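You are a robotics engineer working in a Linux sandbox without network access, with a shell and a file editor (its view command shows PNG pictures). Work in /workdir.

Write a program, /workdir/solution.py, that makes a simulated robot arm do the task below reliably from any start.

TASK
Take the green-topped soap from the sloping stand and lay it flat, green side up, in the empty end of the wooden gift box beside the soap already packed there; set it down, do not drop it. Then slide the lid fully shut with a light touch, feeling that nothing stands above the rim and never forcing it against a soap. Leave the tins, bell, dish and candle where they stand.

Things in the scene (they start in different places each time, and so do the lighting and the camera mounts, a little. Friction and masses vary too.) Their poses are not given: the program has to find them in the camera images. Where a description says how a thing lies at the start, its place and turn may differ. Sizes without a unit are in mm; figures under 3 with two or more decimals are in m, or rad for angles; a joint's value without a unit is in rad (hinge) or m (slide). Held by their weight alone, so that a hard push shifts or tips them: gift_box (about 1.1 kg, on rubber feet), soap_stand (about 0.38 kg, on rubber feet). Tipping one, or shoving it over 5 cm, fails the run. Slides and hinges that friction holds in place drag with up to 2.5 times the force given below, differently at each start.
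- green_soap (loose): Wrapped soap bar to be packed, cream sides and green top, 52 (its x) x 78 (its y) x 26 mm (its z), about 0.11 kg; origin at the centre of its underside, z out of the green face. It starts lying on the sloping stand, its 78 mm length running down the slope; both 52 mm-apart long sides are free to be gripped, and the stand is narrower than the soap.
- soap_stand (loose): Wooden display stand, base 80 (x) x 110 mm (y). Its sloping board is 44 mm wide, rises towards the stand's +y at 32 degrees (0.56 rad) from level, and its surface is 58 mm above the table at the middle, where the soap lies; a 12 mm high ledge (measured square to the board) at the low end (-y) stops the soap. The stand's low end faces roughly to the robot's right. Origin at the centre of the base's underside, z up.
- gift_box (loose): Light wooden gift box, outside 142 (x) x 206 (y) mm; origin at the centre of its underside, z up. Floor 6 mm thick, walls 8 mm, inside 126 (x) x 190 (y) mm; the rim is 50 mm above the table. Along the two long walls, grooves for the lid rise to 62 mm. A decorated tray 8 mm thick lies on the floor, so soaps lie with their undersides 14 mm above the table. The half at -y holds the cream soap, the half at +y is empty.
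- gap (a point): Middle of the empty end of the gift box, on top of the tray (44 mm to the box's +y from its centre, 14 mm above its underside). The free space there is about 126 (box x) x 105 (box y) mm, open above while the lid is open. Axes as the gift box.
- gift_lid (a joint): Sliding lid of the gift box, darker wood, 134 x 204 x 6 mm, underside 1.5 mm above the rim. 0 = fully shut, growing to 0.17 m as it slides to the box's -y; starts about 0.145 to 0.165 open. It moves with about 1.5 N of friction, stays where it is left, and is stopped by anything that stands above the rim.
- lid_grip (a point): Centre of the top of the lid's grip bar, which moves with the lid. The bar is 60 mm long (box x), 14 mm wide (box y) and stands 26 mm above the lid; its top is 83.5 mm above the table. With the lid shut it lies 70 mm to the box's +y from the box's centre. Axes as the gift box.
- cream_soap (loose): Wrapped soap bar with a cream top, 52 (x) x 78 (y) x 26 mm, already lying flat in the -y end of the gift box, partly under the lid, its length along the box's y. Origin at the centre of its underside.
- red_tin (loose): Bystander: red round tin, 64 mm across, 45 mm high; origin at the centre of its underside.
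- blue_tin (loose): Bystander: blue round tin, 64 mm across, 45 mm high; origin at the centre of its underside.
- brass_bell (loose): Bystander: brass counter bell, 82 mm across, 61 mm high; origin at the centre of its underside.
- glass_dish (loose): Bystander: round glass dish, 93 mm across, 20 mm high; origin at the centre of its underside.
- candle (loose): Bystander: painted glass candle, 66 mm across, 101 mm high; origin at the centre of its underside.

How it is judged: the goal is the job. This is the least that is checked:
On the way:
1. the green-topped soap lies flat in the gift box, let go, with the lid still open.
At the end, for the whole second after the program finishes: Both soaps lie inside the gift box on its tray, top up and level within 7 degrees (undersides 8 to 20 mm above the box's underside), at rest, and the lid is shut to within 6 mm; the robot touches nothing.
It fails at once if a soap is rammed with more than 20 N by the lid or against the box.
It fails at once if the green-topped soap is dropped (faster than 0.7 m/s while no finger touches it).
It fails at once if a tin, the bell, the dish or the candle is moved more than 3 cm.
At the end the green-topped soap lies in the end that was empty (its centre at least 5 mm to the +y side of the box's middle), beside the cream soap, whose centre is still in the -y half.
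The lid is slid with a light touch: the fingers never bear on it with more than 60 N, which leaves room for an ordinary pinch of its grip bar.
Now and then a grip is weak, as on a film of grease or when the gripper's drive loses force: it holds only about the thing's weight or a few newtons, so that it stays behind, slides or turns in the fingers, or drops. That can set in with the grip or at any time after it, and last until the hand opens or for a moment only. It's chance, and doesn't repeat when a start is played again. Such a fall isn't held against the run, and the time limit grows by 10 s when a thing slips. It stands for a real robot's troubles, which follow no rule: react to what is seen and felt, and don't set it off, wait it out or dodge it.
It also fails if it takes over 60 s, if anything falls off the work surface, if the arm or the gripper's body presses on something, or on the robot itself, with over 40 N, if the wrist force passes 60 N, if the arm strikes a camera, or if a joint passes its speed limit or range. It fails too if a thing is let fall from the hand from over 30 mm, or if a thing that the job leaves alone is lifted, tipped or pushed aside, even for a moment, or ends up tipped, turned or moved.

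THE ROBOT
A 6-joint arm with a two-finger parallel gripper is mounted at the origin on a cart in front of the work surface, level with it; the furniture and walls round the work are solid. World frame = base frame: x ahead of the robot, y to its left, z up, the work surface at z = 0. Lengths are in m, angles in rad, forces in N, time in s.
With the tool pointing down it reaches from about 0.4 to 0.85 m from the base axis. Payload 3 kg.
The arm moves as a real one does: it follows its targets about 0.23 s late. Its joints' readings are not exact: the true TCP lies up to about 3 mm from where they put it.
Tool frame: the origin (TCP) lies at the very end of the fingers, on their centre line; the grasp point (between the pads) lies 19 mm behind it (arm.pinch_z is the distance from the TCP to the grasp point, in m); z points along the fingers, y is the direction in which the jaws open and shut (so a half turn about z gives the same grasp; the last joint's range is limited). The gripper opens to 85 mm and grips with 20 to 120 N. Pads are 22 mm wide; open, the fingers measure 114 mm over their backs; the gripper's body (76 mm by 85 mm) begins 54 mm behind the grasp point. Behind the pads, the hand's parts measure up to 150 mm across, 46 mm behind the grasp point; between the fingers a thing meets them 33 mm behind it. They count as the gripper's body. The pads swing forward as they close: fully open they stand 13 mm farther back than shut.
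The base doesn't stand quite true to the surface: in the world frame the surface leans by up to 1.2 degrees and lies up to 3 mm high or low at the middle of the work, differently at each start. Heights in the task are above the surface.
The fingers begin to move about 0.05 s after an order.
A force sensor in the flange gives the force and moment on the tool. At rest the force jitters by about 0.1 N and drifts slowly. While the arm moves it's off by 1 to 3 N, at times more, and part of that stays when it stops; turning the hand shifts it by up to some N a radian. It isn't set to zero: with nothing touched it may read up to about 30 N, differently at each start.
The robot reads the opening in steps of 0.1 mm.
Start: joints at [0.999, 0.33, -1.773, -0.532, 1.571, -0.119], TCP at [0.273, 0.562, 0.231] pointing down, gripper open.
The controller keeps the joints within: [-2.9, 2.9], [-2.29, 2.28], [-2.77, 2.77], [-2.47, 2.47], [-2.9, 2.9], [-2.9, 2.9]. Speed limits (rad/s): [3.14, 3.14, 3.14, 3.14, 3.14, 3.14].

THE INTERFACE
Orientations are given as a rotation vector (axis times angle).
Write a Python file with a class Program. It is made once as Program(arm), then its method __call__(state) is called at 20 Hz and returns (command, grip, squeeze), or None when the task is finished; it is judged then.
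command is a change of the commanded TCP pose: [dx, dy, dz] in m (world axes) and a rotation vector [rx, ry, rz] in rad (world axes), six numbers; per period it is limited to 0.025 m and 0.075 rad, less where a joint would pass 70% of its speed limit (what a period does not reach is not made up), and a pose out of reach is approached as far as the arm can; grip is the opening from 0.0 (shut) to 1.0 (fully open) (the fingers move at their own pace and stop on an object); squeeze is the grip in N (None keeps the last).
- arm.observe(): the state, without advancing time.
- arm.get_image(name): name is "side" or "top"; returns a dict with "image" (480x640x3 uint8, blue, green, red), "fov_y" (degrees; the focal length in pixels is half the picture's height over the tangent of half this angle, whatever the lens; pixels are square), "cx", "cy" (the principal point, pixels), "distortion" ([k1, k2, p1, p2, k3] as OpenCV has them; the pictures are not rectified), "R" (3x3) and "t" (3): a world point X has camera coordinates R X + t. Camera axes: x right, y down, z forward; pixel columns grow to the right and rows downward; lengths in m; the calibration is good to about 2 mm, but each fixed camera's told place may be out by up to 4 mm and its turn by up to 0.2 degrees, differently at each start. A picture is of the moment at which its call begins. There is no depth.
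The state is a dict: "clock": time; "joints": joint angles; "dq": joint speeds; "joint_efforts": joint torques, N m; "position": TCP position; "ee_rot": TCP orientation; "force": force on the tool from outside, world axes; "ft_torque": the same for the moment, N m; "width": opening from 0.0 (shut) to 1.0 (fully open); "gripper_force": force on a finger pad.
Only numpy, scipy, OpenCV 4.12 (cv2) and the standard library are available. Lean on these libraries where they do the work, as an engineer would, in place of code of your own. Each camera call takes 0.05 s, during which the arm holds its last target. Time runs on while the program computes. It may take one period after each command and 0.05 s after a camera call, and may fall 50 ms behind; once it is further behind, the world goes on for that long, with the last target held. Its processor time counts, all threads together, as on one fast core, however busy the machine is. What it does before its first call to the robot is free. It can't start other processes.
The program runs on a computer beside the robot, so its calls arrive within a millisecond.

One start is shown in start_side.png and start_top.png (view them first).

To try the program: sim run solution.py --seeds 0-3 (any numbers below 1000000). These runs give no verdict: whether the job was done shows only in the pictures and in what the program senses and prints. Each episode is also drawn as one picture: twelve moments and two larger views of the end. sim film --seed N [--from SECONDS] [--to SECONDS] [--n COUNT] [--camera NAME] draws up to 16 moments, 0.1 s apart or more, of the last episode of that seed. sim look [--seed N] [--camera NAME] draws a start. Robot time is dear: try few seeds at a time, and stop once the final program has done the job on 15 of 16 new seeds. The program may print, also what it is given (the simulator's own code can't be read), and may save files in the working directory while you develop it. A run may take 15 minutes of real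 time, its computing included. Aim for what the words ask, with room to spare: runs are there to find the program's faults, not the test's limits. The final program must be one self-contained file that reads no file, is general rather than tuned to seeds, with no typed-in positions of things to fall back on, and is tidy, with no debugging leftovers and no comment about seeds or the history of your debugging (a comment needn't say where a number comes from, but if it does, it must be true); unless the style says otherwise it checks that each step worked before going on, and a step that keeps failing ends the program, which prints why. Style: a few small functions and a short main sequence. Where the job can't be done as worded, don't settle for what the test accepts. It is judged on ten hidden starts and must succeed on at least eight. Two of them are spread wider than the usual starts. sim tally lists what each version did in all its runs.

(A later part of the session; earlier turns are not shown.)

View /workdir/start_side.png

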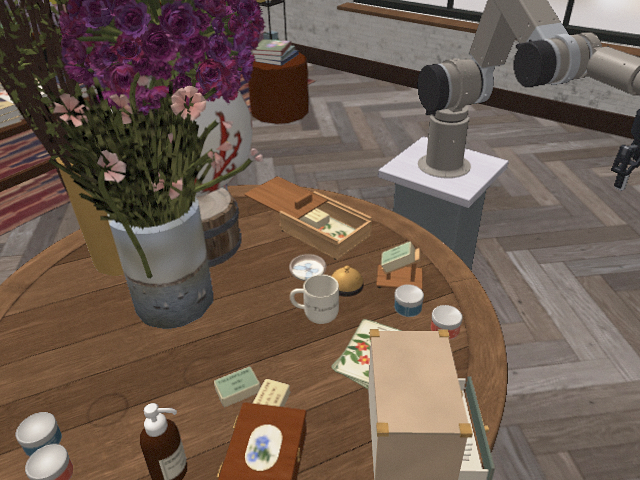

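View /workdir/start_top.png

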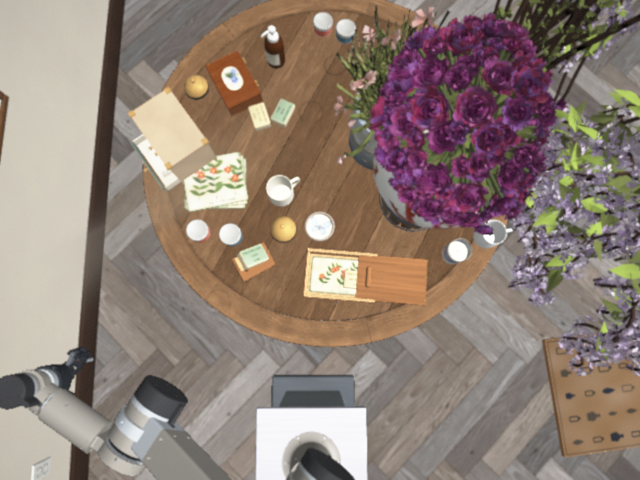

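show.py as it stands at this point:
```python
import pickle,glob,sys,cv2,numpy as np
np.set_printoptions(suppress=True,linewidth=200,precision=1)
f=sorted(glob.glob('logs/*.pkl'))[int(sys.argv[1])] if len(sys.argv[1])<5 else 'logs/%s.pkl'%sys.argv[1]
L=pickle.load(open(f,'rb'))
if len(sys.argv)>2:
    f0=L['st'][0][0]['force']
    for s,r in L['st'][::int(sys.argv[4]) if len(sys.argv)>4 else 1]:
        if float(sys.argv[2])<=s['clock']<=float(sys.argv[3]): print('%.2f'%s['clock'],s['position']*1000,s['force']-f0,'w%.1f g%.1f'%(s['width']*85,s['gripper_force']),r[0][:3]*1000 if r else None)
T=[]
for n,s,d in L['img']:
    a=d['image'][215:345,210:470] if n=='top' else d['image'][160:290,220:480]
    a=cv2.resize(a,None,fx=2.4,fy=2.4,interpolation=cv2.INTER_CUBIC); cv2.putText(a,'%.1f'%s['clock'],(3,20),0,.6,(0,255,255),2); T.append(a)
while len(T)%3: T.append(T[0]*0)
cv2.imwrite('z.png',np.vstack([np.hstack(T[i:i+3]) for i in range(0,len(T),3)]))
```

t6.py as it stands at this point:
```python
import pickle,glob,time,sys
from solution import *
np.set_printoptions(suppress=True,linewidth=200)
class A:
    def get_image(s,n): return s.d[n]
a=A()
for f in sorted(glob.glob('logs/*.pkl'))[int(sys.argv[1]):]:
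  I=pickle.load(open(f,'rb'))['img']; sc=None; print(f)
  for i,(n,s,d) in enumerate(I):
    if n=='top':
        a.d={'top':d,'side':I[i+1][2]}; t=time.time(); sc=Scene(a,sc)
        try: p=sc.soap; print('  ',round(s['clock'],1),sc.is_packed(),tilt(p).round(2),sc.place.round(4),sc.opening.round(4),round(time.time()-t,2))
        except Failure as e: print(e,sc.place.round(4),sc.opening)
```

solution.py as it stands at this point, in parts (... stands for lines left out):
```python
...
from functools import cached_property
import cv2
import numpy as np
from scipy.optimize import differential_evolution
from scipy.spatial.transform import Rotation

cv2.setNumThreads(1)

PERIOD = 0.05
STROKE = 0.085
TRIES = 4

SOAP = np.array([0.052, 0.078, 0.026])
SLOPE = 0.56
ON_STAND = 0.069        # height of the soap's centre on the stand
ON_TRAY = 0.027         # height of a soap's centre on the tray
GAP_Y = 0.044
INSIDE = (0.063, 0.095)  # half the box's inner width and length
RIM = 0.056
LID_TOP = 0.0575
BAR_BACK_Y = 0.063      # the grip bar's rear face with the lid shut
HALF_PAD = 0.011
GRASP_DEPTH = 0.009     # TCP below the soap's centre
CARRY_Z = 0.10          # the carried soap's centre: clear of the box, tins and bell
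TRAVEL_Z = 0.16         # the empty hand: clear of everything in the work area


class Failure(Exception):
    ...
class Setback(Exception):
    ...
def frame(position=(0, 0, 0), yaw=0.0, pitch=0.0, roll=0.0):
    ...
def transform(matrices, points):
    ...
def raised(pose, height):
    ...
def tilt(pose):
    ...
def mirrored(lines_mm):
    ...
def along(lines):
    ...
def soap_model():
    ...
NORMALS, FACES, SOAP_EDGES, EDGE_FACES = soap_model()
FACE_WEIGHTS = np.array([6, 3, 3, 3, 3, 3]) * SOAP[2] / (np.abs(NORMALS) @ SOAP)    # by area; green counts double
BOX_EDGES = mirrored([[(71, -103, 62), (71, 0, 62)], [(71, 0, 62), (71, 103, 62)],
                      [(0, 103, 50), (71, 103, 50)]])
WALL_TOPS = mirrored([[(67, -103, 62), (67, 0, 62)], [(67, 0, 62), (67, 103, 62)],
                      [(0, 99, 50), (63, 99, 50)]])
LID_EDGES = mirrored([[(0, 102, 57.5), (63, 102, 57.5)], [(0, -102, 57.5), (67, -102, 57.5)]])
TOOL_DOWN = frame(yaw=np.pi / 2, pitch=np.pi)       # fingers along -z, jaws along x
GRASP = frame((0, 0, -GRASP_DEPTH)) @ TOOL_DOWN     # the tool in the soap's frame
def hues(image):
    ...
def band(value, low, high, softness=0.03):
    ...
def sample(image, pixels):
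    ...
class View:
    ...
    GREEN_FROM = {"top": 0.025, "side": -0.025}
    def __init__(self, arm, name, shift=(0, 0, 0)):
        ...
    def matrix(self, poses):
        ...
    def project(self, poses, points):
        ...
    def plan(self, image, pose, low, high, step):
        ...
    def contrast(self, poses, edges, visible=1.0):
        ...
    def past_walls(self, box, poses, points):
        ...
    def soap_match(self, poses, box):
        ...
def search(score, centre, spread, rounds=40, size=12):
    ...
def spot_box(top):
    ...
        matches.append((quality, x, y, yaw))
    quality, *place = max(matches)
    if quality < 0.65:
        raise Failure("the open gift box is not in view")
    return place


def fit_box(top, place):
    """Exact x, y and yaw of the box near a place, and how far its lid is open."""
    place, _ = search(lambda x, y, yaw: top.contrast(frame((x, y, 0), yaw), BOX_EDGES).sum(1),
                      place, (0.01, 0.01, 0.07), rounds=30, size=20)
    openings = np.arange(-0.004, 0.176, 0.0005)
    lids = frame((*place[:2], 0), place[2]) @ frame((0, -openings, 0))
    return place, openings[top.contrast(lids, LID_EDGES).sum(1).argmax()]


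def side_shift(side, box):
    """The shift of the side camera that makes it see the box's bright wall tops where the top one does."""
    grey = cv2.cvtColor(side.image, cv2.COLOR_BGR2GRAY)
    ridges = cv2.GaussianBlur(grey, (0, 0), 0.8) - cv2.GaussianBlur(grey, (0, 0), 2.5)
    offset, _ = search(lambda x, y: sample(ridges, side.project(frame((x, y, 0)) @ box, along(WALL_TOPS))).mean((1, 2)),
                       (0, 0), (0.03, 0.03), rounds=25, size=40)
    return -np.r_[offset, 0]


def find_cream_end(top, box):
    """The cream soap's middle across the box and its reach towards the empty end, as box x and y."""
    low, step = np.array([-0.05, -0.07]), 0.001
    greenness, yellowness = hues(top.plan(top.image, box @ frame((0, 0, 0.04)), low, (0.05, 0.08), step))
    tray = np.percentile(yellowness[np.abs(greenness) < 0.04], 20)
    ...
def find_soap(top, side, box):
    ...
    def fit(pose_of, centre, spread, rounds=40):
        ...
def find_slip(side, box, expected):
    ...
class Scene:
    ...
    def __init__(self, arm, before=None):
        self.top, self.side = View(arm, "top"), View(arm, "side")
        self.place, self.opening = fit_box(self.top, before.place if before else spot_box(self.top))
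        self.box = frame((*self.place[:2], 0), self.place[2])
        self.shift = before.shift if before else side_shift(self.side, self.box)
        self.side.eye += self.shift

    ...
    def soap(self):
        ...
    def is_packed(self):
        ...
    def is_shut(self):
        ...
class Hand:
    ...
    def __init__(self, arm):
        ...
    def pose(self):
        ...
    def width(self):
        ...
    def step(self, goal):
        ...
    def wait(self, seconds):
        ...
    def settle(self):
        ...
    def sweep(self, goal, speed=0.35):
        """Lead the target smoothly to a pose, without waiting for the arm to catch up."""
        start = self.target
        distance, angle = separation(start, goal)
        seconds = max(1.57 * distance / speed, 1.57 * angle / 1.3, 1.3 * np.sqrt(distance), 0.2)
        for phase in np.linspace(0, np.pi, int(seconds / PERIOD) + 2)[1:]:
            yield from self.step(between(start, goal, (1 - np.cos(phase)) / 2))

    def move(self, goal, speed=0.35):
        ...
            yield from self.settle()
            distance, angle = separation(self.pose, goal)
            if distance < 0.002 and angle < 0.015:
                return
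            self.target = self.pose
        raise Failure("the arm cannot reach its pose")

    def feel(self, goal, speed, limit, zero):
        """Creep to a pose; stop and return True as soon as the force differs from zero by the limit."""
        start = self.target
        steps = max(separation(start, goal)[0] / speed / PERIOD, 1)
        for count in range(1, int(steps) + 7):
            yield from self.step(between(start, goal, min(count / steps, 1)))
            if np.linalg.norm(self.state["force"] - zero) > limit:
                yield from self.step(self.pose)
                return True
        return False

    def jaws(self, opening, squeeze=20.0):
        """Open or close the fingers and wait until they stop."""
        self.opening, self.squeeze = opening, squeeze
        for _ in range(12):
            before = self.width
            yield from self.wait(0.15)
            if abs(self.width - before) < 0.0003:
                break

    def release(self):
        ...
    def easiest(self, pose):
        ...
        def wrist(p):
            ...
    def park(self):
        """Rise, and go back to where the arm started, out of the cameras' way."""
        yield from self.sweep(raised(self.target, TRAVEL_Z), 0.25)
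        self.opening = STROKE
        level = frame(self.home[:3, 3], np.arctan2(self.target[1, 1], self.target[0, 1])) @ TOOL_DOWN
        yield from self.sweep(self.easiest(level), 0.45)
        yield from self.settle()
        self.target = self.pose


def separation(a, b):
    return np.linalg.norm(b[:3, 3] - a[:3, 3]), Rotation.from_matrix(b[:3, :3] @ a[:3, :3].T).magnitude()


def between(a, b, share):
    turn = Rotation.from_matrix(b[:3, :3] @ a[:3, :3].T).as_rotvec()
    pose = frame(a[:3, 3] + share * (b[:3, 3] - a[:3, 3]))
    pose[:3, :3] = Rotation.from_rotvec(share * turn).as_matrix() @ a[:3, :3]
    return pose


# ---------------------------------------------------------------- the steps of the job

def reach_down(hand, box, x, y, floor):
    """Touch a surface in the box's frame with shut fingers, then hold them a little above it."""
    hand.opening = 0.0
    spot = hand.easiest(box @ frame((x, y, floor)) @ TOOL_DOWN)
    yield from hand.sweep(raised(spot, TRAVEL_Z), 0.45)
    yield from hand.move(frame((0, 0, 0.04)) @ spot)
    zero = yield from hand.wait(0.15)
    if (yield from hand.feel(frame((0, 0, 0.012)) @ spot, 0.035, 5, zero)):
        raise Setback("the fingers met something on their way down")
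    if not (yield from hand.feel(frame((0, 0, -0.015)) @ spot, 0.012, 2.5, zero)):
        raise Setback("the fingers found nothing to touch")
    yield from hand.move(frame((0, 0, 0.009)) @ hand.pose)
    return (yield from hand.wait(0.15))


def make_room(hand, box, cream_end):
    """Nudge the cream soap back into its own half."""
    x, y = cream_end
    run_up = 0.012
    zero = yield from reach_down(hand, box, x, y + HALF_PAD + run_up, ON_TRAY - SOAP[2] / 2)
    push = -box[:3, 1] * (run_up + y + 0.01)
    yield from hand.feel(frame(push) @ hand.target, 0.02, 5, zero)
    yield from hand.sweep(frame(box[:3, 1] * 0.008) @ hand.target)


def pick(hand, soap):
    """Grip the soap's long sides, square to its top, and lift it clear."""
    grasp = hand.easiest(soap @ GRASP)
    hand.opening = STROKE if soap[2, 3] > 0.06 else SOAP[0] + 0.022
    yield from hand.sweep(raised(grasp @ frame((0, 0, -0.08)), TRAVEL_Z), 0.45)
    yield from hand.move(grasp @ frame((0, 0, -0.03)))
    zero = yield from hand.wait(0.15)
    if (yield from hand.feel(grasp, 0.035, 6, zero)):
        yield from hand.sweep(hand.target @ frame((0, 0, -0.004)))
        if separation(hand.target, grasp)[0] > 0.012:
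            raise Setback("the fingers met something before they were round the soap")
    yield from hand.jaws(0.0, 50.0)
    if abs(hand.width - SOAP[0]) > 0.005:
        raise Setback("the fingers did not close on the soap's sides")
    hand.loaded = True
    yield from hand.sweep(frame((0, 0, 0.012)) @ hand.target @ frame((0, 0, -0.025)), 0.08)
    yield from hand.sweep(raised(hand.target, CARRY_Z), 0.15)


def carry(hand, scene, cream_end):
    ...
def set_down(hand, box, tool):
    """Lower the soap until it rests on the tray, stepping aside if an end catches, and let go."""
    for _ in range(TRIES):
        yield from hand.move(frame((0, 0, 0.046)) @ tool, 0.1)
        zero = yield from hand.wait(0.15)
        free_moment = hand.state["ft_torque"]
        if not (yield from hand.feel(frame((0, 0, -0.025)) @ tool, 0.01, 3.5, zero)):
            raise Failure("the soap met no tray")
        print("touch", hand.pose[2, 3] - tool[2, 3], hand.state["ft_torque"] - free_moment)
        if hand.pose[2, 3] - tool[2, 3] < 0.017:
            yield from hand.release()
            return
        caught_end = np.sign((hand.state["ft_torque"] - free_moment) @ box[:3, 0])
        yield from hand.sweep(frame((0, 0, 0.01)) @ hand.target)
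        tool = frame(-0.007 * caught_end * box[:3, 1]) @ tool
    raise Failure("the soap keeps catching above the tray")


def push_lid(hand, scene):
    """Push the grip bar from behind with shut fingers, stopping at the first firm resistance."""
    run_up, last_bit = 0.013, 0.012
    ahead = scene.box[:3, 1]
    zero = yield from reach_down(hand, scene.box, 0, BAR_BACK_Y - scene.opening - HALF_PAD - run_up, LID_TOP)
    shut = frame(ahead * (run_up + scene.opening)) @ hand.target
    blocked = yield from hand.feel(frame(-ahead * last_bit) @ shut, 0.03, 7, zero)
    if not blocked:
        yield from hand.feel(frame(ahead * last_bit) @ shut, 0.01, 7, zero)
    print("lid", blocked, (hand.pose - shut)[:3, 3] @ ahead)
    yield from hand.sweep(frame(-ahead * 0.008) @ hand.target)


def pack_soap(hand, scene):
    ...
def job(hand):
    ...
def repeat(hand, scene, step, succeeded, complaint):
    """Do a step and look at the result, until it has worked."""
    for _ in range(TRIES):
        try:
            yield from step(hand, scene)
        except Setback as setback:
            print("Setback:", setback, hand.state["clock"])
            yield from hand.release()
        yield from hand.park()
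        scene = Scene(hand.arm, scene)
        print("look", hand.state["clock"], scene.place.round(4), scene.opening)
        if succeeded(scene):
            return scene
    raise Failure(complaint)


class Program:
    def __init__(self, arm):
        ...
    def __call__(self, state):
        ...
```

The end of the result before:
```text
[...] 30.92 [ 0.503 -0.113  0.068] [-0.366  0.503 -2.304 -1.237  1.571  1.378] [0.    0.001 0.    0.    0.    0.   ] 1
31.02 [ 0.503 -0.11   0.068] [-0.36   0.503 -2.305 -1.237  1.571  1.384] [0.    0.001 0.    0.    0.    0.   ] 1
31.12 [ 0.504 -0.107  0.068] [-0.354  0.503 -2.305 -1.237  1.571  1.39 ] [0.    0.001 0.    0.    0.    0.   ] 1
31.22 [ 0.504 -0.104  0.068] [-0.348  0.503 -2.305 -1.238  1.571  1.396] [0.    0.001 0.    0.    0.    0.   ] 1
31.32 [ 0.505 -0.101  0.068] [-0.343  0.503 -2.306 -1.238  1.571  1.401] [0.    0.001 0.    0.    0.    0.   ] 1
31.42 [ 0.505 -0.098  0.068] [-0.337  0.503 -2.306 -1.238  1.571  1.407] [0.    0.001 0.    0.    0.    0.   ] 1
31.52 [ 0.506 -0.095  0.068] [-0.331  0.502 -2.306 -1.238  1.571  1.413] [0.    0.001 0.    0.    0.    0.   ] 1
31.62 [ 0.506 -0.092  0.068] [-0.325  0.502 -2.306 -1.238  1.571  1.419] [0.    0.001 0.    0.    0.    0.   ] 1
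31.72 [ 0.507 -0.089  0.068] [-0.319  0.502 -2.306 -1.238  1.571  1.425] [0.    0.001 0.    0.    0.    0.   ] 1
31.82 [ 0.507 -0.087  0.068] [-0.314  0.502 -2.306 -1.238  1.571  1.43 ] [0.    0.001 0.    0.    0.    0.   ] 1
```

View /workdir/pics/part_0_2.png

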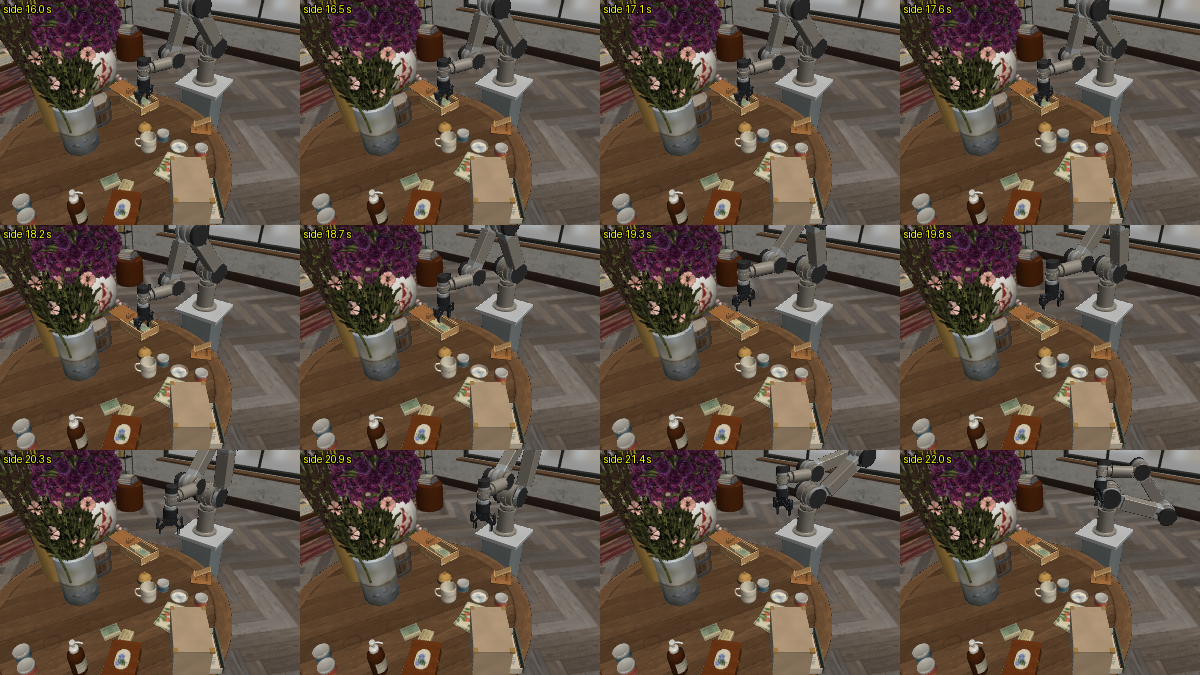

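```bash
cd /workdir; python3 show.py -2 17.2 18.1; python3 show.py -1 26 32 2; python3 - <<'E'
s=open('solution.py').read()
a=s.index('def between('); b=s.index('# ---------------------------------------------------------------- the steps')
s=s[:a]+'''def bearing(pose):
    return np.arctan2(pose[1, 3], pose[0, 3])


def between(a, b, share):
    """A pose on the line from a to b; the hand turns the way that is shortest for the wrist, not for the world."""
    swing = np.array([0, 0, bearing(b) - bearing(a)])
    turn = Rotation.from_rotvec(-swing) * Rotation.from_matrix(b[:3, :3] @ a[:3, :3].T)
    pose = frame(a[:3, 3] + share * (b[:3, 3] - a[:3, 3]))
    pose[:3, :3] = (Rotation.from_rotvec(share * swing) * turn ** share).as_matrix() @ a[:3, :3]
    return pose


'''+s[b:]
s=s.replace('''        level = frame(self.home[:3, 3], np.arctan2(self.target[1, 1], self.target[0, 1])) @ TOOL_DOWN
        yield from self.sweep(self.easiest(level), 0.45)
''','''        yield from self.sweep(self.home, 0.48)
''')
s=s.replace('''        distance, angle = separation(start, goal)
        seconds = max(1.57 * distance / speed, 1.57 * angle / 1.3,''','''        distance, angle = 2 * np.array(separation(start, between(start, goal, 0.5)))
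        seconds = max(1.57 * distance / speed, 1.57 * angle / 1.3,''')
s=s.replace('''    yield from hand.jaws(0.0, 50.0)
    if abs(hand.width - SOAP[0]) > 0.005:
        raise Setback("the fingers did not close on the soap's sides")
''','''    for _ in range(TRIES):
        yield from hand.jaws(0.0, SQUEEZE)
        if abs(hand.width - SOAP[0]) > 0.005:
            raise Setback("the fingers did not close on the soap's sides")
        if hand.state["gripper_force"] > 0.7 * SQUEEZE:
            break
        print("The grip feels weak; gripping again.")
        yield from hand.release()
    else:
        raise Failure("the fingers cannot get a firm grip")
''')
s=s.replace("TRIES = 4","SQUEEZE = 50.0\nTRIES = 4")
s=s.replace('''        if not (yield from hand.feel(frame((0, 0, -0.025)) @ tool, 0.01, 3.5, zero)):
            raise Failure("the soap met no tray")
''','''        if not ((yield from hand.feel(frame((0, 0, 0.007)) @ tool, 0.012, 3.5, zero))
                or (yield from hand.feel(frame((0, 0, -0.025)) @ tool, 0.005, 3, zero))):
            raise Failure("the soap met no tray")
''')
s=s.replace("run_up, last_bit = 0.013, 0.012","run_up, last_bit = 0.02, 0.015")
open('solution.py','w').write(s)
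E
sed -i 's/%200==0/%100==0/' tail.txt
cat solution.py tail.txt > dev.py; time sim run dev.py --seeds 2-5
```

```text
17.20 [ 520.1 -147.9   22. ] [-2.6  0.7 -1.5] w50.6 g52.1 [ 0.   0.  -0.5]
17.25 [ 520.1 -147.9   21.5] [-2.3  0.4 -1.4] w50.6 g52.1 [ 0.   0.  -0.5]
17.30 [ 520.1 -147.9   21. ] [-2.4  0.6 -1.2] w50.6 g52.1 [ 0.   0.  -0.5]
17.35 [ 520.2 -147.9   20.6] [-2.6  1.2 -0.8] w50.6 g52.1 [ 0.   0.  -0.5]
17.40 [ 520.2 -147.9   20.1] [-2.7  0.7 -1.3] w50.6 g52.1 [ 0.   0.  -0.5]
17.45 [ 520.2 -147.9   19.6] [-2.2  0.9 -1.8] w50.6 g52.1 [ 0.   0.  -0.5]
17.50 [ 520.2 -147.9   19.1] [-1.8  0.2 -1.7] w50.6 g52.1 [ 0.   0.  -0.5]
17.55 [ 520.3 -148.    18.7] [-4.   1.   4.4] w50.6 g52.8 [-0.6  0.6  1.2]
17.60 [ 520.6 -148.1   18.6] [-4.2  1.1 10.5] w50.6 g53.4 [0. 0. 0.]
17.65 [ 520.9 -148.3   18.6] [-4.8  1.5 13.2] w50.6 g53.7 [0. 0. 0.]
17.70 [ 520.8 -148.2   18.2] [-2.4  0.4 -0.4] w56.4 g0.0 [0. 0. 0.]
17.75 [ 520.8 -148.2   18.2] [-2.3  0.6  0.1] w63.6 g0.0 [0. 0. 0.]
17.80 [ 520.8 -148.2   18.2] [-2.2  0.3  0.3] w66.6 g0.0 [0. 0. 0.]
17.85 [ 520.8 -148.2   18.2] [-2.2  0.3  0.2] w66.7 g0.0 [0. 0. 0.]
17.90 [ 520.8 -148.2   18.2] [-2.6  0.6  0.3] w66.7 g0.0 [0. 0. 0.]
17.95 [ 520.8 -148.2   18.2] [-2.5  0.3  0.2] w66.7 g0.0 [0. 0. 0.]
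18.00 [ 520.8 -148.2   18.2] [-2.2  0.4  0.2] w66.7 g0.0 [0. 0. 0.]
18.05 [ 520.8 -148.2   18.2] [-2.3  0.6  0.3] w66.7 g0.0 [0.  0.  1.1]
18.10 [ 520.8 -148.2   18.2] [-2.4  0.6  0.2] w66.7 g0.0 [0.  0.  3.2]
26.07 [ 487.3 -198.4   69.2] [-4.3  4.8  0.3] w0.0 g0.0 [ 0.   0.  -0.6]
26.17 [ 487.3 -198.4   68.2] [-5.3  5.5  0.2] w0.0 g0.0 [ 0.   0.  -0.6]
26.27 [ 487.2 -198.4   67.1] [-4.3  5.1  0.3] w0.0 g0.0 [ 0.   0.  -0.6]
26.37 [ 487.2 -198.4   66. ] [-4.5  5.6  0.2] w0.0 g0.0 [ 0.   0.  -0.6]
26.47 [ 487.2 -198.4   64.8] [-4.8  5.2 -0.1] w0.0 g0.0 [ 0.   0.  -0.6]
26.57 [ 487.2 -198.4   63.6] [-4.5  5.3  0. ] w0.0 g0.0 [ 0.   0.  -0.6]
26.67 [ 487.2 -198.4   62.4] [-4.5  4.9  0.9] w0.0 g0.0 [ 0.   0.  -0.6]
26.77 [ 487.2 -198.4   61.2] [-4.7  4.7  1.1] w0.0 g0.0 [ 0.   0.  -0.6]
26.87 [ 487.2 -198.4   60. ] [-4.4  4.9  0.7] w0.0 g0.0 [ 0.   0.  -0.6]
26.97 [ 487.6 -198.6   59.4] [-15.6   9.7  19.3] w0.0 g9.7 [ 0.  -0.   0.8]
27.07 [ 487.8 -198.8   59.3] [-16.3   9.9  21.7] w0.0 g10.6 [ 0.1 -0.1  2.7]
27.17 [ 487.8 -198.8   59.3] [-16.3  10.1  21.7] w0.0 g10.7 [ 0.  -0.   0.8]
27.27 [ 487.3 -198.4   60.4] [-4.8  5.5 -0.8] w0.0 g0.0 [0. 0. 0.]
27.37 [ 486.8 -198.1   62.8] [-4.9  5.4 -0.1] w0.0 g0.0 [0. 0. 0.]
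27.47 [ 486.7 -198.1   65.1] [-4.9  4.7 -0.7] w0.0 g0.0 [0. 0. 0.]
27.57 [ 486.8 -198.1   66.4] [-5.2  5.3 -0.4] w0.0 g0.0 [0. 0. 0.]
27.67 [ 486.8 -198.1   67. ] [-4.7  5.1  0.1] w0.0 g0.0 [0. 0. 0.]
27.77 [ 486.7 -198.1   67.4] [-4.8  5.5  0.1] w0.0 g0.0 [0. 0. 0.]
27.87 [ 486.7 -198.1   67.5] [-4.7  5.7 -0.2] w0.0 g0.0 [0.3 1.5 0. ]
27.97 [ 486.8 -198.1   67.7] [-4.6  5.8 -0.3] w0.0 g0.0 [0.3 1.5 0. ]
28.07 [ 486.9 -198.2   67.9] [-4.2  5.1 -0.1] w0.0 g0.0 [0.3 1.5 0. ]
28.17 [ 487.6 -196.7   68.3] [-4.4  5.1 -0.6] w0.0 g0.0 [0.3 1.5 0. ]
28.27 [ 489.  -193.7   68.7] [-4.9  4.5  0.3] w0.0 g0.0 [0.3 1.5 0. ]
28.37 [ 489.9 -190.3   68.7] [-3.5  1.3  2.6] w-0.0 g1.4 [0.3 1.5 0. ]
28.47 [ 489.9 -186.5   68.2] [-2.8  1.7  2.7] w-0.0 g1.4 [0.3 1.5 0. ]
28.57 [ 490.2 -183.    68. ] [-3.6  1.4 -0.3] w-0.0 g1.4 [0.3 1.5 0. ]
28.67 [ 490.8 -179.7   68. ] [-3.1  1.2 -1.3] w-0.0 g1.4 [0.3 1.5 0. ]
28.77 [ 491.3 -176.7   68. ] [-2.4  1.6 -1. ] w-0.0 g1.4 [0.3 1.5 0. ]
28.87 [ 491.8 -173.7   68. ] [-3.3  2.  -1.7] w-0.0 g1.4 [0.3 1.5 0. ]
28.97 [ 492.3 -170.7   68. ] [-3.3  1.8 -2.2] w-0.0 g1.4 [0.3 1.5 0. ]
29.07 [ 492.8 -167.7   68. ] [-3.2  2.6 -2.2] w-0.0 g1.4 [0.3 1.5 0. ]
29.17 [ 493.4 -164.7   68.1] [-4.   2.6 -2.7] w-0.0 g1.4 [0.3 1.5 0. ]
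29.27 [ 493.9 -161.8   68.1] [-4.7  1.8 -2.9] w-0.0 g1.4 [0.3 1.5 0. ]
29.37 [ 494.4 -158.9   68.1] [-5.   2.6 -2.7] w-0.0 g1.4 [0.3 1.5 0. ]
29.47 [ 494.9 -155.9   68.1] [-4.8  2.7 -2.7] w0.0 g1.4 [0.3 1.5 0. ]
29.57 [ 495.5 -153.    68.1] [-4.7  2.2 -2.7] w0.0 g1.4 [0.3 1.5 0. ]
29.67 [ 496.  -150.    68.2] [-4.6  2.5 -2.8] w0.0 g1.4 [0.3 1.5 0. ]
29.77 [ 496.5 -147.1   68.2] [-6.5  2.1 -3.2] w0.0 g1.4 [0.3 1.5 0. ]
29.87 [ 497.1 -144.1   68.2] [-5.3  2.3 -2.3] w0.0 g1.4 [0.3 1.5 0. ]
29.97 [ 497.6 -141.2   68.2] [-5.7  2.7 -2.2] w0.0 g1.4 [0.3 1.5 0. ]
30.07 [ 498.2 -138.2   68.2] [-6.4  2.3 -2.2] w0.0 g1.4 [0.3 1.5 0. ]
30.17 [ 498.7 -135.3   68.2] [-5.6  2.5 -3.2] w0.0 g1.4 [0.3 1.5 0. ]
30.27 [ 499.2 -132.3   68.3] [-5.4  2.5 -3.1] w0.0 g1.4 [0.3 1.5 0. ]
30.37 [ 499.7 -129.4   68.3] [-5.   2.5 -2.5] w0.0 g1.4 [0.3 1.5 0. ]
30.47 [ 500.3 -126.4   68.3] [-5.   2.7 -3. ] w0.0 g1.4 [0.3 1.5 0. ]
30.57 [ 500.8 -123.5   68.3] [-5.3  1.9 -3.3] w0.0 g1.4 [0.3 1.5 0. ]
30.67 [ 501.3 -120.5   68.3] [-5.5  2.8 -2.9] w0.0 g1.4 [0.3 1.5 0. ]
30.77 [ 501.8 -117.6   68.3] [-6.   2.6 -3.1] w0.0 g1.4 [0.3 1.5 0. ]
30.87 [ 502.3 -114.6   68.3] [-5.3  1.4 -2.8] w0.0 g1.4 [0.3 1.5 0. ]
30.97 [ 502.9 -111.6   68.3] [-4.7  1.8 -3. ] w0.0 g1.4 [0.3 1.5 0. ]
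31.07 [ 503.4 -108.7   68.3] [-4.8  2.3 -2.8] w0.0 g1.4 [0.3 1.5 0. ]
31.17 [ 503.9 -105.7   68.3] [-5.2  2.  -2.7] w0.0 g1.4 [0.3 1.5 0. ]
31.27 [ 504.4 -102.8   68.3] [-4.6  1.8 -2.3] w0.0 g1.4 [0.3 1.5 0. ]
31.37 [504.9 -99.8  68.3] [-4.5  2.4 -2.4] w0.0 g1.4 [0.3 1.5 0. ]
31.47 [505.4 -96.9  68.3] [-4.8  1.9 -2.4] w0.0 g1.4 [0.3 1.5 0. ]
31.57 [506.  -93.9  68.3] [-5.2  2.1 -2.6] w0.0 g1.4 [0.3 1.5 0. ]
31.67 [506.5 -91.   68.3] [-4.5  2.2 -3.5] w0.0 g1.4 [0.3 1.5 0. ]
31.77 [507.  -88.   68.3] [-4.3  1.7 -3.4] w0.0 g1.4 [0.3 1.5 0. ]
seed 2: ran (37.58 s, 1.73 s of it while the program computed)
  peaks (forces smoothed over 0.04 s; joint_speed as a share of its limit): {'wrist_N': 7.79, 'joint_speed': 0.25}
  printed:
    [np.float64(15.65), np.float64(9.89), np.float64(15.93)] [array([-0.084,  0.411,  0.072]), array([-0.084,  0.41 ,  0.075])] 0.57
    slip [ 0.0017 -0.0042  0.0379]
    touch -0.001654263549065161 [ 0.25366035  0.49743314 -0.00397794]
    look 22.6083 [ 0.5121 -0.1907 -0.2043] -0.0015
    [np.float64(6.39), np.float64(11.42), np.float64(12.58)] [array([0.001, 0.045, 0.028]), array([0.002, 0.047, 0.03 ])] 0.12
    Setback: the fingers found nothing to touch 31.4833
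    look 36.1333 [ 0.5121 -0.1907 -0.2044] -0.0015
    Done: the soap is packed and the lid is shut.
    /workdir/logs/1799216037792242505.pkl 36.1333
seed 3: ran (40.88 s, 1.82 s of it while the program computed)
  peaks (forces smoothed over 0.04 s; joint_speed as a share of its limit): {'wrist_N': 22.92, 'joint_speed': 0.43}
  printed:
    [np.float64(14.15), np.float64(7.55), np.float64(14.46)] [array([0.077, 0.215, 0.071]), array([0.077, 0.215, 0.069])] 0.6
    slip [0.0007 0.0006 0.0498]
    touch 0.0016601798171581375 [-0.01873339  0.8402106  -0.00454943]
    look 18.25 [0.4951 0.0093 0.0419] 0.154
    [np.float64(5.91), np.float64(12.15), np.float64(12.8)] [array([-0.001,  0.04 ,  0.027]), array([-0.   ,  0.039,  0.027])] 0.08
    lid False 0.0012249972987899717
    look 39.4167 [0.4953 0.009  0.045 ] -0.0005
    Done: the soap is packed and the lid is shut.
    /workdir/logs/1799216038525734472.pkl 39.4167
seed 4: ran (42.44 s, 1.74 s of it while the program computed)
  peaks (forces smoothed over 0.04 s; joint_speed as a share of its limit): {'wrist_N': 21.05, 'joint_speed': 0.34}
  printed:
    [np.float64(16.56), np.float64(11.02), np.float64(16.63)] [array([-0.001,  0.333,  0.063]), array([-0.003,  0.334,  0.066])] 0.58
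    slip [0.0081 0.005  0.0897]
    touch 0.0027310003370357265 [ 0.32844073  0.85323832 -0.01402678]
    look 21.3 [ 0.4403 -0.0848 -0.214 ] 0.155
    [np.float64(6.77), np.float64(12.07), np.float64(12.96)] [array([-0.003,  0.045,  0.029]), array([-0.004,  0.045,  0.03 ])] 0.12
    lid False -0.005773187160102107
    look 40.975 [ 0.4405 -0.0843 -0.2114] 0.0
    Done: the soap is packed and the lid is shut.
    /workdir/logs/1799216038963342060.pkl 40.975
seed 5: stopped at 60.00 s: out of time (60.0 s, 1.65 s of it while the program computed)
  peaks (forces smoothed over 0.04 s; joint_speed as a share of its limit): {'wrist_N': 31.38, 'joint_speed': 0.45}
  printed:
    [np.float64(15.85), np.float64(9.54), np.float64(15.87)] [array([-0.033,  0.364,  0.067]), array([-0.035,  0.369,  0.074])] 0.56
    slip [ 0.0016  0.0014 -0.0168]
    touch 0.001290458341043032 [ 0.20993159  0.63500033 -0.02303869]
    look 19.3833 [ 0.5414 -0.099  -0.1127] 0.154
    [np.float64(7.26), np.float64(13.24), np.float64(13.86)] [array([-0.001,  0.041,  0.029]), array([-0.001,  0.044,  0.03 ])] 0.14
    lid True -0.1336585975788451
    look 34.5 [ 0.5415 -0.0993 -0.1076] 0.1285
    lid True -0.05869506329632946
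    look 50.5 [ 0.5415 -0.0992 -0.1075] 0.05450000000000001
    lid True -0.05296056040494754
seed 2 drawn, picture: /workdir/pics/film_27_2.png
seed 3 drawn, picture: /workdir/pics/film_27_3.png
seed 4 drawn, picture: /workdir/pics/film_27_4.png
seed 5 drawn, picture: /workdir/pics/film_27_5.png
4 run

real	1m57.725s
user	0m0.032s
sys	0m0.025s
```

```bash
cd /workdir; ls logs; for i in -1 -2 -3 -4; do python3 - <<E
import pickle,glob
print($i, pickle.load(open(sorted(glob.glob('logs/*.pkl'))[$i],'rb'))['st'][-1][0]['clock'])
E
done; sim tally
```

```bash
cd /workdir; cat > lidf.py <<'E'
import pickle,glob,sys,numpy as np
np.set_printoptions(suppress=True,linewidth=200,precision=1)
for f in sorted(glob.glob('logs/*.pkl'))[int(sys.argv[1]):]:
    L=pickle.load(open(f,'rb'))['st']; print(f); k=0
    for i,(s,r) in enumerate(L):
        if r and r[1]==0 and s['width']<.05 and s['position'][2]<.08 and 0.0003<r[0][1]<0.0021 and abs(r[0][2])<1e-5:
            if k==0 or i-last>15: z=np.mean([q['force'] for q,_ in L[i-2:i+1]],0); print(' --'); k=0
            last=i; k+=1
            if k%8==0 or not L[i+3][1] or L[i+3][1][0][1]<=0: print('  %.2f'%s['clock'],s['position']*1000,s['force']-z)
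E
python3 lidf.py -4
```

```text
1799215493492926161.pkl
1799215845857335406.pkl
1799215846139037586.pkl
1799216037792242505.pkl
1799216038354874020.pkl
1799216038525734472.pkl
1799216038963342060.pkl
-1 40.975
-2 39.4167
-3 57.05
-4 36.1333
version 1, grab.py: 1 runs, on seeds 0; peak wrist force 0 N, highest fall 0 mm, largest shift of a thing to be left alone 0 mm
version 2, grab.py: 19 runs, on seeds 1-15,29,52,72,110; peak wrist force 0 N, highest fall 0 mm, largest shift of a thing to be left alone 2 mm
version 3, dev.py: 1 runs, on seeds 0; peak wrist force 21 N, highest fall 3 mm, largest shift of a thing to be left alone 0 mm
version 4, dev.py: 2 runs, on seeds 1-2; peak wrist force 185 N, highest fall 0 mm, largest shift of a thing to be left alone 1 mm
version 5, dev.py: 4 runs, on seeds 2-5; peak wrist force 31 N, highest fall 0 mm, largest shift of a thing to be left alone 1 mm
The program as it stands hasn't run.
```

```text
logs/1799216037792242505.pkl
logs/1799216038354874020.pkl
 --
  28.60 [ 528.6 -218.1   62. ] [-1.   0.7  0.3]
  29.00 [ 529.6 -203.8   61. ] [-1.1 -3.9 -1. ]
  29.40 [ 531.1 -191.8   61.2] [-4.  -4.7 -0. ]
  29.60 [ 531.9 -185.8   61.3] [-4.6 -3.9  1.3]
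  29.65 [ 532.1 -184.3   61.3] [-4.9 -3.8  1.1]
  29.70 [ 532.2 -182.8   61.3] [-4.9 -3.8  1.8]
 --
  42.95 [ 531.8 -192.9   62.6] [ 0.9 -0.   0.3]
  43.35 [ 533.  -178.7   61.8] [ 0.9 -1.6 -0.3]
  43.75 [ 534.4 -166.7   62.1] [-2.5 -4.1 -1.2]
  44.15 [ 535.8 -154.8   62.2] [-3.2 -4.4  0.7]
  44.55 [ 537.2 -142.9   62.4] [-3.9 -3.9  2. ]
  44.95 [ 538.6 -131.    62.5] [-3.5 -3.7  2.6]
  45.35 [ 540.  -119.1   62.6] [-3.4 -4.   3.2]
  45.60 [ 540.9 -111.6   62.7] [-2.3 -3.7  3.5]
  45.65 [ 541.1 -110.1   62.7] [-2.3 -3.9  4. ]
  45.70 [ 541.2 -108.6   62.7] [-1.3 -4.6  3.9]
logs/1799216038525734472.pkl
 --
  27.77 [ 501.4 -111.2   61.8] [-0.5 -0.8 -0.1]
  28.17 [501.6 -97.3  62.2] [ 0.7 -0.2  0.4]
  28.57 [500.7 -85.   62. ] [ 3.1 -3.4 -0.8]
  28.97 [500.1 -72.8  62. ] [ 3.4 -4.2  1.1]
  29.37 [499.5 -60.7  61.9] [ 2.7 -3.5  3.8]
  29.77 [499.  -48.7  61.8] [ 2.3 -3.1  3.1]
  30.17 [498.4 -36.7  61.8] [ 2.5 -4.   4.2]
  30.57 [497.9 -24.8  61.8] [ 2.3 -3.7  3.3]
  30.97 [497.4 -12.8  61.8] [ 2.5 -3.4  4.1]
  31.37 [496.9  -0.8  61.8] [ 2.2 -3.3  2.6]
  31.77 [496.4  11.2  61.8] [ 2.7 -4.5  3.4]
  32.17 [495.9  23.2  61.8] [ 2.3 -3.5  3.1]
  32.57 [495.2  35.2  61.8] [ 3.1 -3.9  1.4]
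  32.62 [495.1  36.7  61.8] [ 3.2 -4.2  1.5]
  32.67 [495.   38.2  61.8] [ 3.6 -3.7  1.9]
  33.27 [494.2  46.9  61.8] [ 3.6 -2.8  1. ]
  33.67 [494.4  50.6  62.1] [-1.9 -3.2 -2.6]
  34.07 [494.9  54.6  62.4] [-2.1 -3.4  1.6]
  34.47 [494.7  58.6  62.5] [-1.6 -3.  -0.2]
  34.72 [494.6  61.1  62.5] [-0.9 -3.6  1.7]
  34.77 [494.7  61.6  62.4] [-1.3 -3.3  3.2]
  34.82 [494.7  62.1  62.3] [-0.3 -3.2  3.9]
logs/1799216038963342060.pkl
 --
  29.82 [ 414.7 -201.5   72. ] [ 0.7 -0.6  1.1]
  30.23 [ 416.7 -187.9   71. ] [-1.3 -3.3 -2. ]
  30.62 [ 419.8 -176.3   71.6] [-2.7 -3.2 -2.1]
  31.02 [ 422.5 -164.5   71.7] [-3.  -3.3 -2.5]
  31.43 [ 425.1 -152.8   71.8] [-2.  -3.3 -2.5]
  31.82 [ 427.7 -141.1   71.8] [-2.3 -4.  -2.1]
  32.23 [ 430.2 -129.3   71.8] [-2.3 -3.7 -2.5]
  32.62 [ 432.8 -117.6   71.8] [-2.3 -3.1 -2. ]
  33.02 [ 435.3 -105.8   71.8] [-1.8 -3.9 -2.9]
  33.42 [437.9 -94.1  71.8] [-1.3 -3.4 -3.1]
  33.83 [440.3 -82.3  71.8] [ 0.8 -4.  -2. ]
  34.23 [442.4 -70.4  71.8] [ 1.8 -4.9 -0.2]
  34.62 [445.2 -59.   72.5] [-2.7 -3.  -0.4]
  34.67 [445.9 -57.6  72.7] [-2.3 -3.4 -1.6]
  34.73 [446.4 -56.2  73. ] [-3.3 -3.5 -1.1]
  34.77 [446.8 -54.8  72.9] [-3.8 -3.4  0.8]
  35.27 [448.6 -47.2  72.7] [-2.7 -4.   3.4]
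  35.67 [449.3 -43.7  72.3] [ 0.1 -3.6  4.6]
  35.98 [449.6 -40.6  71.9] [ 1.2 -4.2  2.6]
  36.02 [449.7 -40.1  71.9] [ 1.7 -3.8  2.3]
  36.08 [449.8 -39.6  71.9] [ 2.1 -3.7  3. ]
```

```bash
cd /workdir; python3 - <<'E'
s=open('solution.py').read()
a=s.index('def fit_box('); b=s.index('def side_shift')
s=s[:a]+'''def fit_box(top, place):
    """Exact x, y and yaw of the box near a rough place."""
    return search(lambda x, y, yaw: top.contrast(frame((x, y, 0), yaw), BOX_EDGES).sum(1),
                  place, (0.01, 0.01, 0.07), rounds=30, size=20)[0]


def find_opening(top, box):
    """How far the lid is open: roughly from where its red-brown ends, exactly from its edges."""
    step = 0.001
    strip = top.plan(top.image, box @ frame((0, 0, LID_TOP)), (-0.055, -0.095), (0.055, LID_FRONT_Y), step)
    greenness = np.median(hues(strip)[0], axis=1)
    uncovered = greenness > 0.6 * np.median(greenness[:20])
    rough = step * (len(uncovered) - uncovered.argmax()) if uncovered.any() else 0.0
    openings = rough + np.arange(-0.005, 0.007, 0.0005)
    return openings[top.contrast(box @ frame((0, -openings, 0)), LID_EDGES).sum(1).argmax()]


'''+s[b:]
s=s.replace("LID_TOP = 0.0575\n","LID_TOP = 0.0575\nLID_FRONT_Y = 0.102     # with the lid shut\n")
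s=s.replace("self.place, self.opening = fit_box","self.place = fit_box").replace("        self.shift = before","        self.opening = find_opening(self.top, self.box)\n        self.shift = before")
a=s.index('    def feel('); b=s.index('    def jaws')
s=s[:a]+'''    def feel(self, goal, speed, limit, zero):
        """Creep to a pose; stop and return True as soon as the way is resisted by more than the limit."""
        start = self.target
        way = goal[:3, 3] - start[:3, 3]
        length = np.linalg.norm(way)
        steps = length / speed / PERIOD
        for count in range(1, int(steps + LAG / PERIOD) + 2):
            yield from self.step(between(start, goal, min(count / steps, 1)))
            force = self.state["force"] - zero
            if -force @ way / length > limit or np.linalg.norm(force) > 2 * limit:
                yield from self.step(self.pose)
                return True
        return False

'''+s[b:]
s=s.replace("STROKE = 0.085","LAG = 0.23\nSTROKE = 0.085")
a=s.index('def reach_down('); b=s.index('def make_room')
s=s[:a]+'''def reach_down(hand, box, x, y, floor):
    """Lower shut fingers to just above a surface, given in the box's frame; returns the force felt at rest."""
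    hand.opening = 0.0
    spot = hand.easiest(box @ frame((x, y, floor + 0.011)) @ TOOL_DOWN)
    yield from hand.sweep(raised(spot, TRAVEL_Z), 0.48)
    yield from hand.move(frame((0, 0, 0.027)) @ spot)
    zero = yield from hand.wait(0.15)
    if (yield from hand.feel(spot, 0.02, 3.5, zero)):
        if hand.pose[2, 3] > spot[2, 3] + 0.006:
            raise Setback("the fingers met something on their way down")
        yield from hand.move(frame((0, 0, 0.008)) @ hand.target)
    return (yield from hand.wait(0.15))


'''+s[b:]
s=s.replace("0.03, 7, zero","0.03, 8, zero").replace("0.01, 7, zero","0.008, 7, zero")
s=s.replace("0.005, 3, zero","0.005, 2.5, zero")
open('solution.py','w').write(s)
E
python3 t6.py 0 | grep -v float64;  python3 - <<'E'
import pickle,glob,sys,numpy as np
np.set_printoptions(suppress=True,linewidth=200,precision=1)
for f in sorted(glob.glob('/workdir/logs/*.pkl'))[1:]:
    L=pickle.load(open(f,'rb'))['st']
    I=[i for i,(s,r) in enumerate(L) if r and r[1]==0 and s['width']>.5 and s['position'][2]<.07 and -.0007<r[0][2]<-.0001 and abs(r[0][1])<1e-5]
    z=np.mean([q['force'] for q,_ in L[I[0]-2:I[0]+1]],0); F=np.array([L[i][0]['force']-z for i in I[:-12]])
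    print(F.min(0),F.max(0),np.array([L[i][0]['force'][2]-z[2] for i in range(I[-1]-5,I[-1]+6)]))
E
```

```text
logs/1799215493492926161.pkl
   0.1 False 0.56 [ 0.5508 -0.1846 -0.249 ] 0.1635 1.63
   18.9 True 0.0 [ 0.5509 -0.1846 -0.2513] 0.1635 0.86
   35.3 True 0.0 [ 0.5508 -0.1847 -0.2508] 0.1635 1.01
   51.0 True 0.0 [ 0.5508 -0.1847 -0.2508] 0.1635 0.9
logs/1799215845857335406.pkl
   0.1 False 0.56 [ 0.5121 -0.1907 -0.2044] 0.1545 1.21
logs/1799215846139037586.pkl
   0.1 False 0.56 [ 0.5092 -0.0765 -0.1759] 0.1635 1.16
   19.2 True 0.0 [ 0.5087 -0.0761 -0.1732] 0.1635 0.85
logs/1799216037792242505.pkl
   0.1 False 0.56 [ 0.5121 -0.1907 -0.2044] 0.1545 1.1
   22.7 True 0.0 [ 0.5121 -0.1907 -0.2043] 0.1545 0.9
   36.2 True 0.0 [ 0.5121 -0.1907 -0.2044] 0.1545 0.9
logs/1799216038354874020.pkl
   0.1 False 0.56 [ 0.5415 -0.0989 -0.1125] 0.154 1.47
   19.4 True 0.0 [ 0.5414 -0.099  -0.1127] 0.154 1.34
   34.5 True 0.0 [ 0.5415 -0.0993 -0.1076] 0.1285 1.27
   50.5 False 1.08 [ 0.5415 -0.0992 -0.1075] 0.0545 1.33
logs/1799216038525734472.pkl
   0.1 False 0.56 [0.4952 0.0092 0.0411] 0.154 1.71
   18.3 True 0.0 [0.4951 0.0093 0.0419] 0.154 1.4
no soap lies green side up within reach [0.4953 0.009  0.045 ] -0.0005000000000000039
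logs/1799216038963342060.pkl
   0.1 False 0.56 [ 0.4404 -0.0848 -0.2149] 0.155 1.74
   21.4 True 0.0 [ 0.4403 -0.0848 -0.214 ] 0.155 0.82
no soap lies green side up within reach [ 0.4405 -0.0843 -0.2114] -4.336808689942018e-18
[-1.1 -0.4 -0.2] [0.9 1.6 1.3] [-0.1  0.1  0.6  0.  -0.5 -0.4  5.7 11.8 14.5  0.9  1.4]
[-0.6 -1.2 -1.6] [1.1 0.5 0.3] [ 1.6  2.1  2.   1.9  1.9  2.6 17.7 24.9 23.9 -0.   1. ]
[-1.  -0.7 -0.5] [1.  1.1 1.1] [-0.3 -0.2 -0.2 -0.1 -0.4  1.7  5.   8.7  8.   0.5  0.5]
[-2.2 -0.9 -0.3] [0.1 0.9 1.3] [1.2 1.2 0.8 1.  0.7 1.5 5.4 8.  7.9 1.1 1. ]
[-0.4 -0.6 -1. ] [1.4 0.9 0.7] [-0.3 -0.3 -0.3 -0.4 -0.5  2.7  6.6 11.1 10.3  0.3  1. ]
[-1.1 -1.4 -0.8] [0.6 0.5 0.8] [ 0.4  0.2  0.5  0.6  0.8  0.6  6.3 10.2 10.4  1.2  2.7]
```

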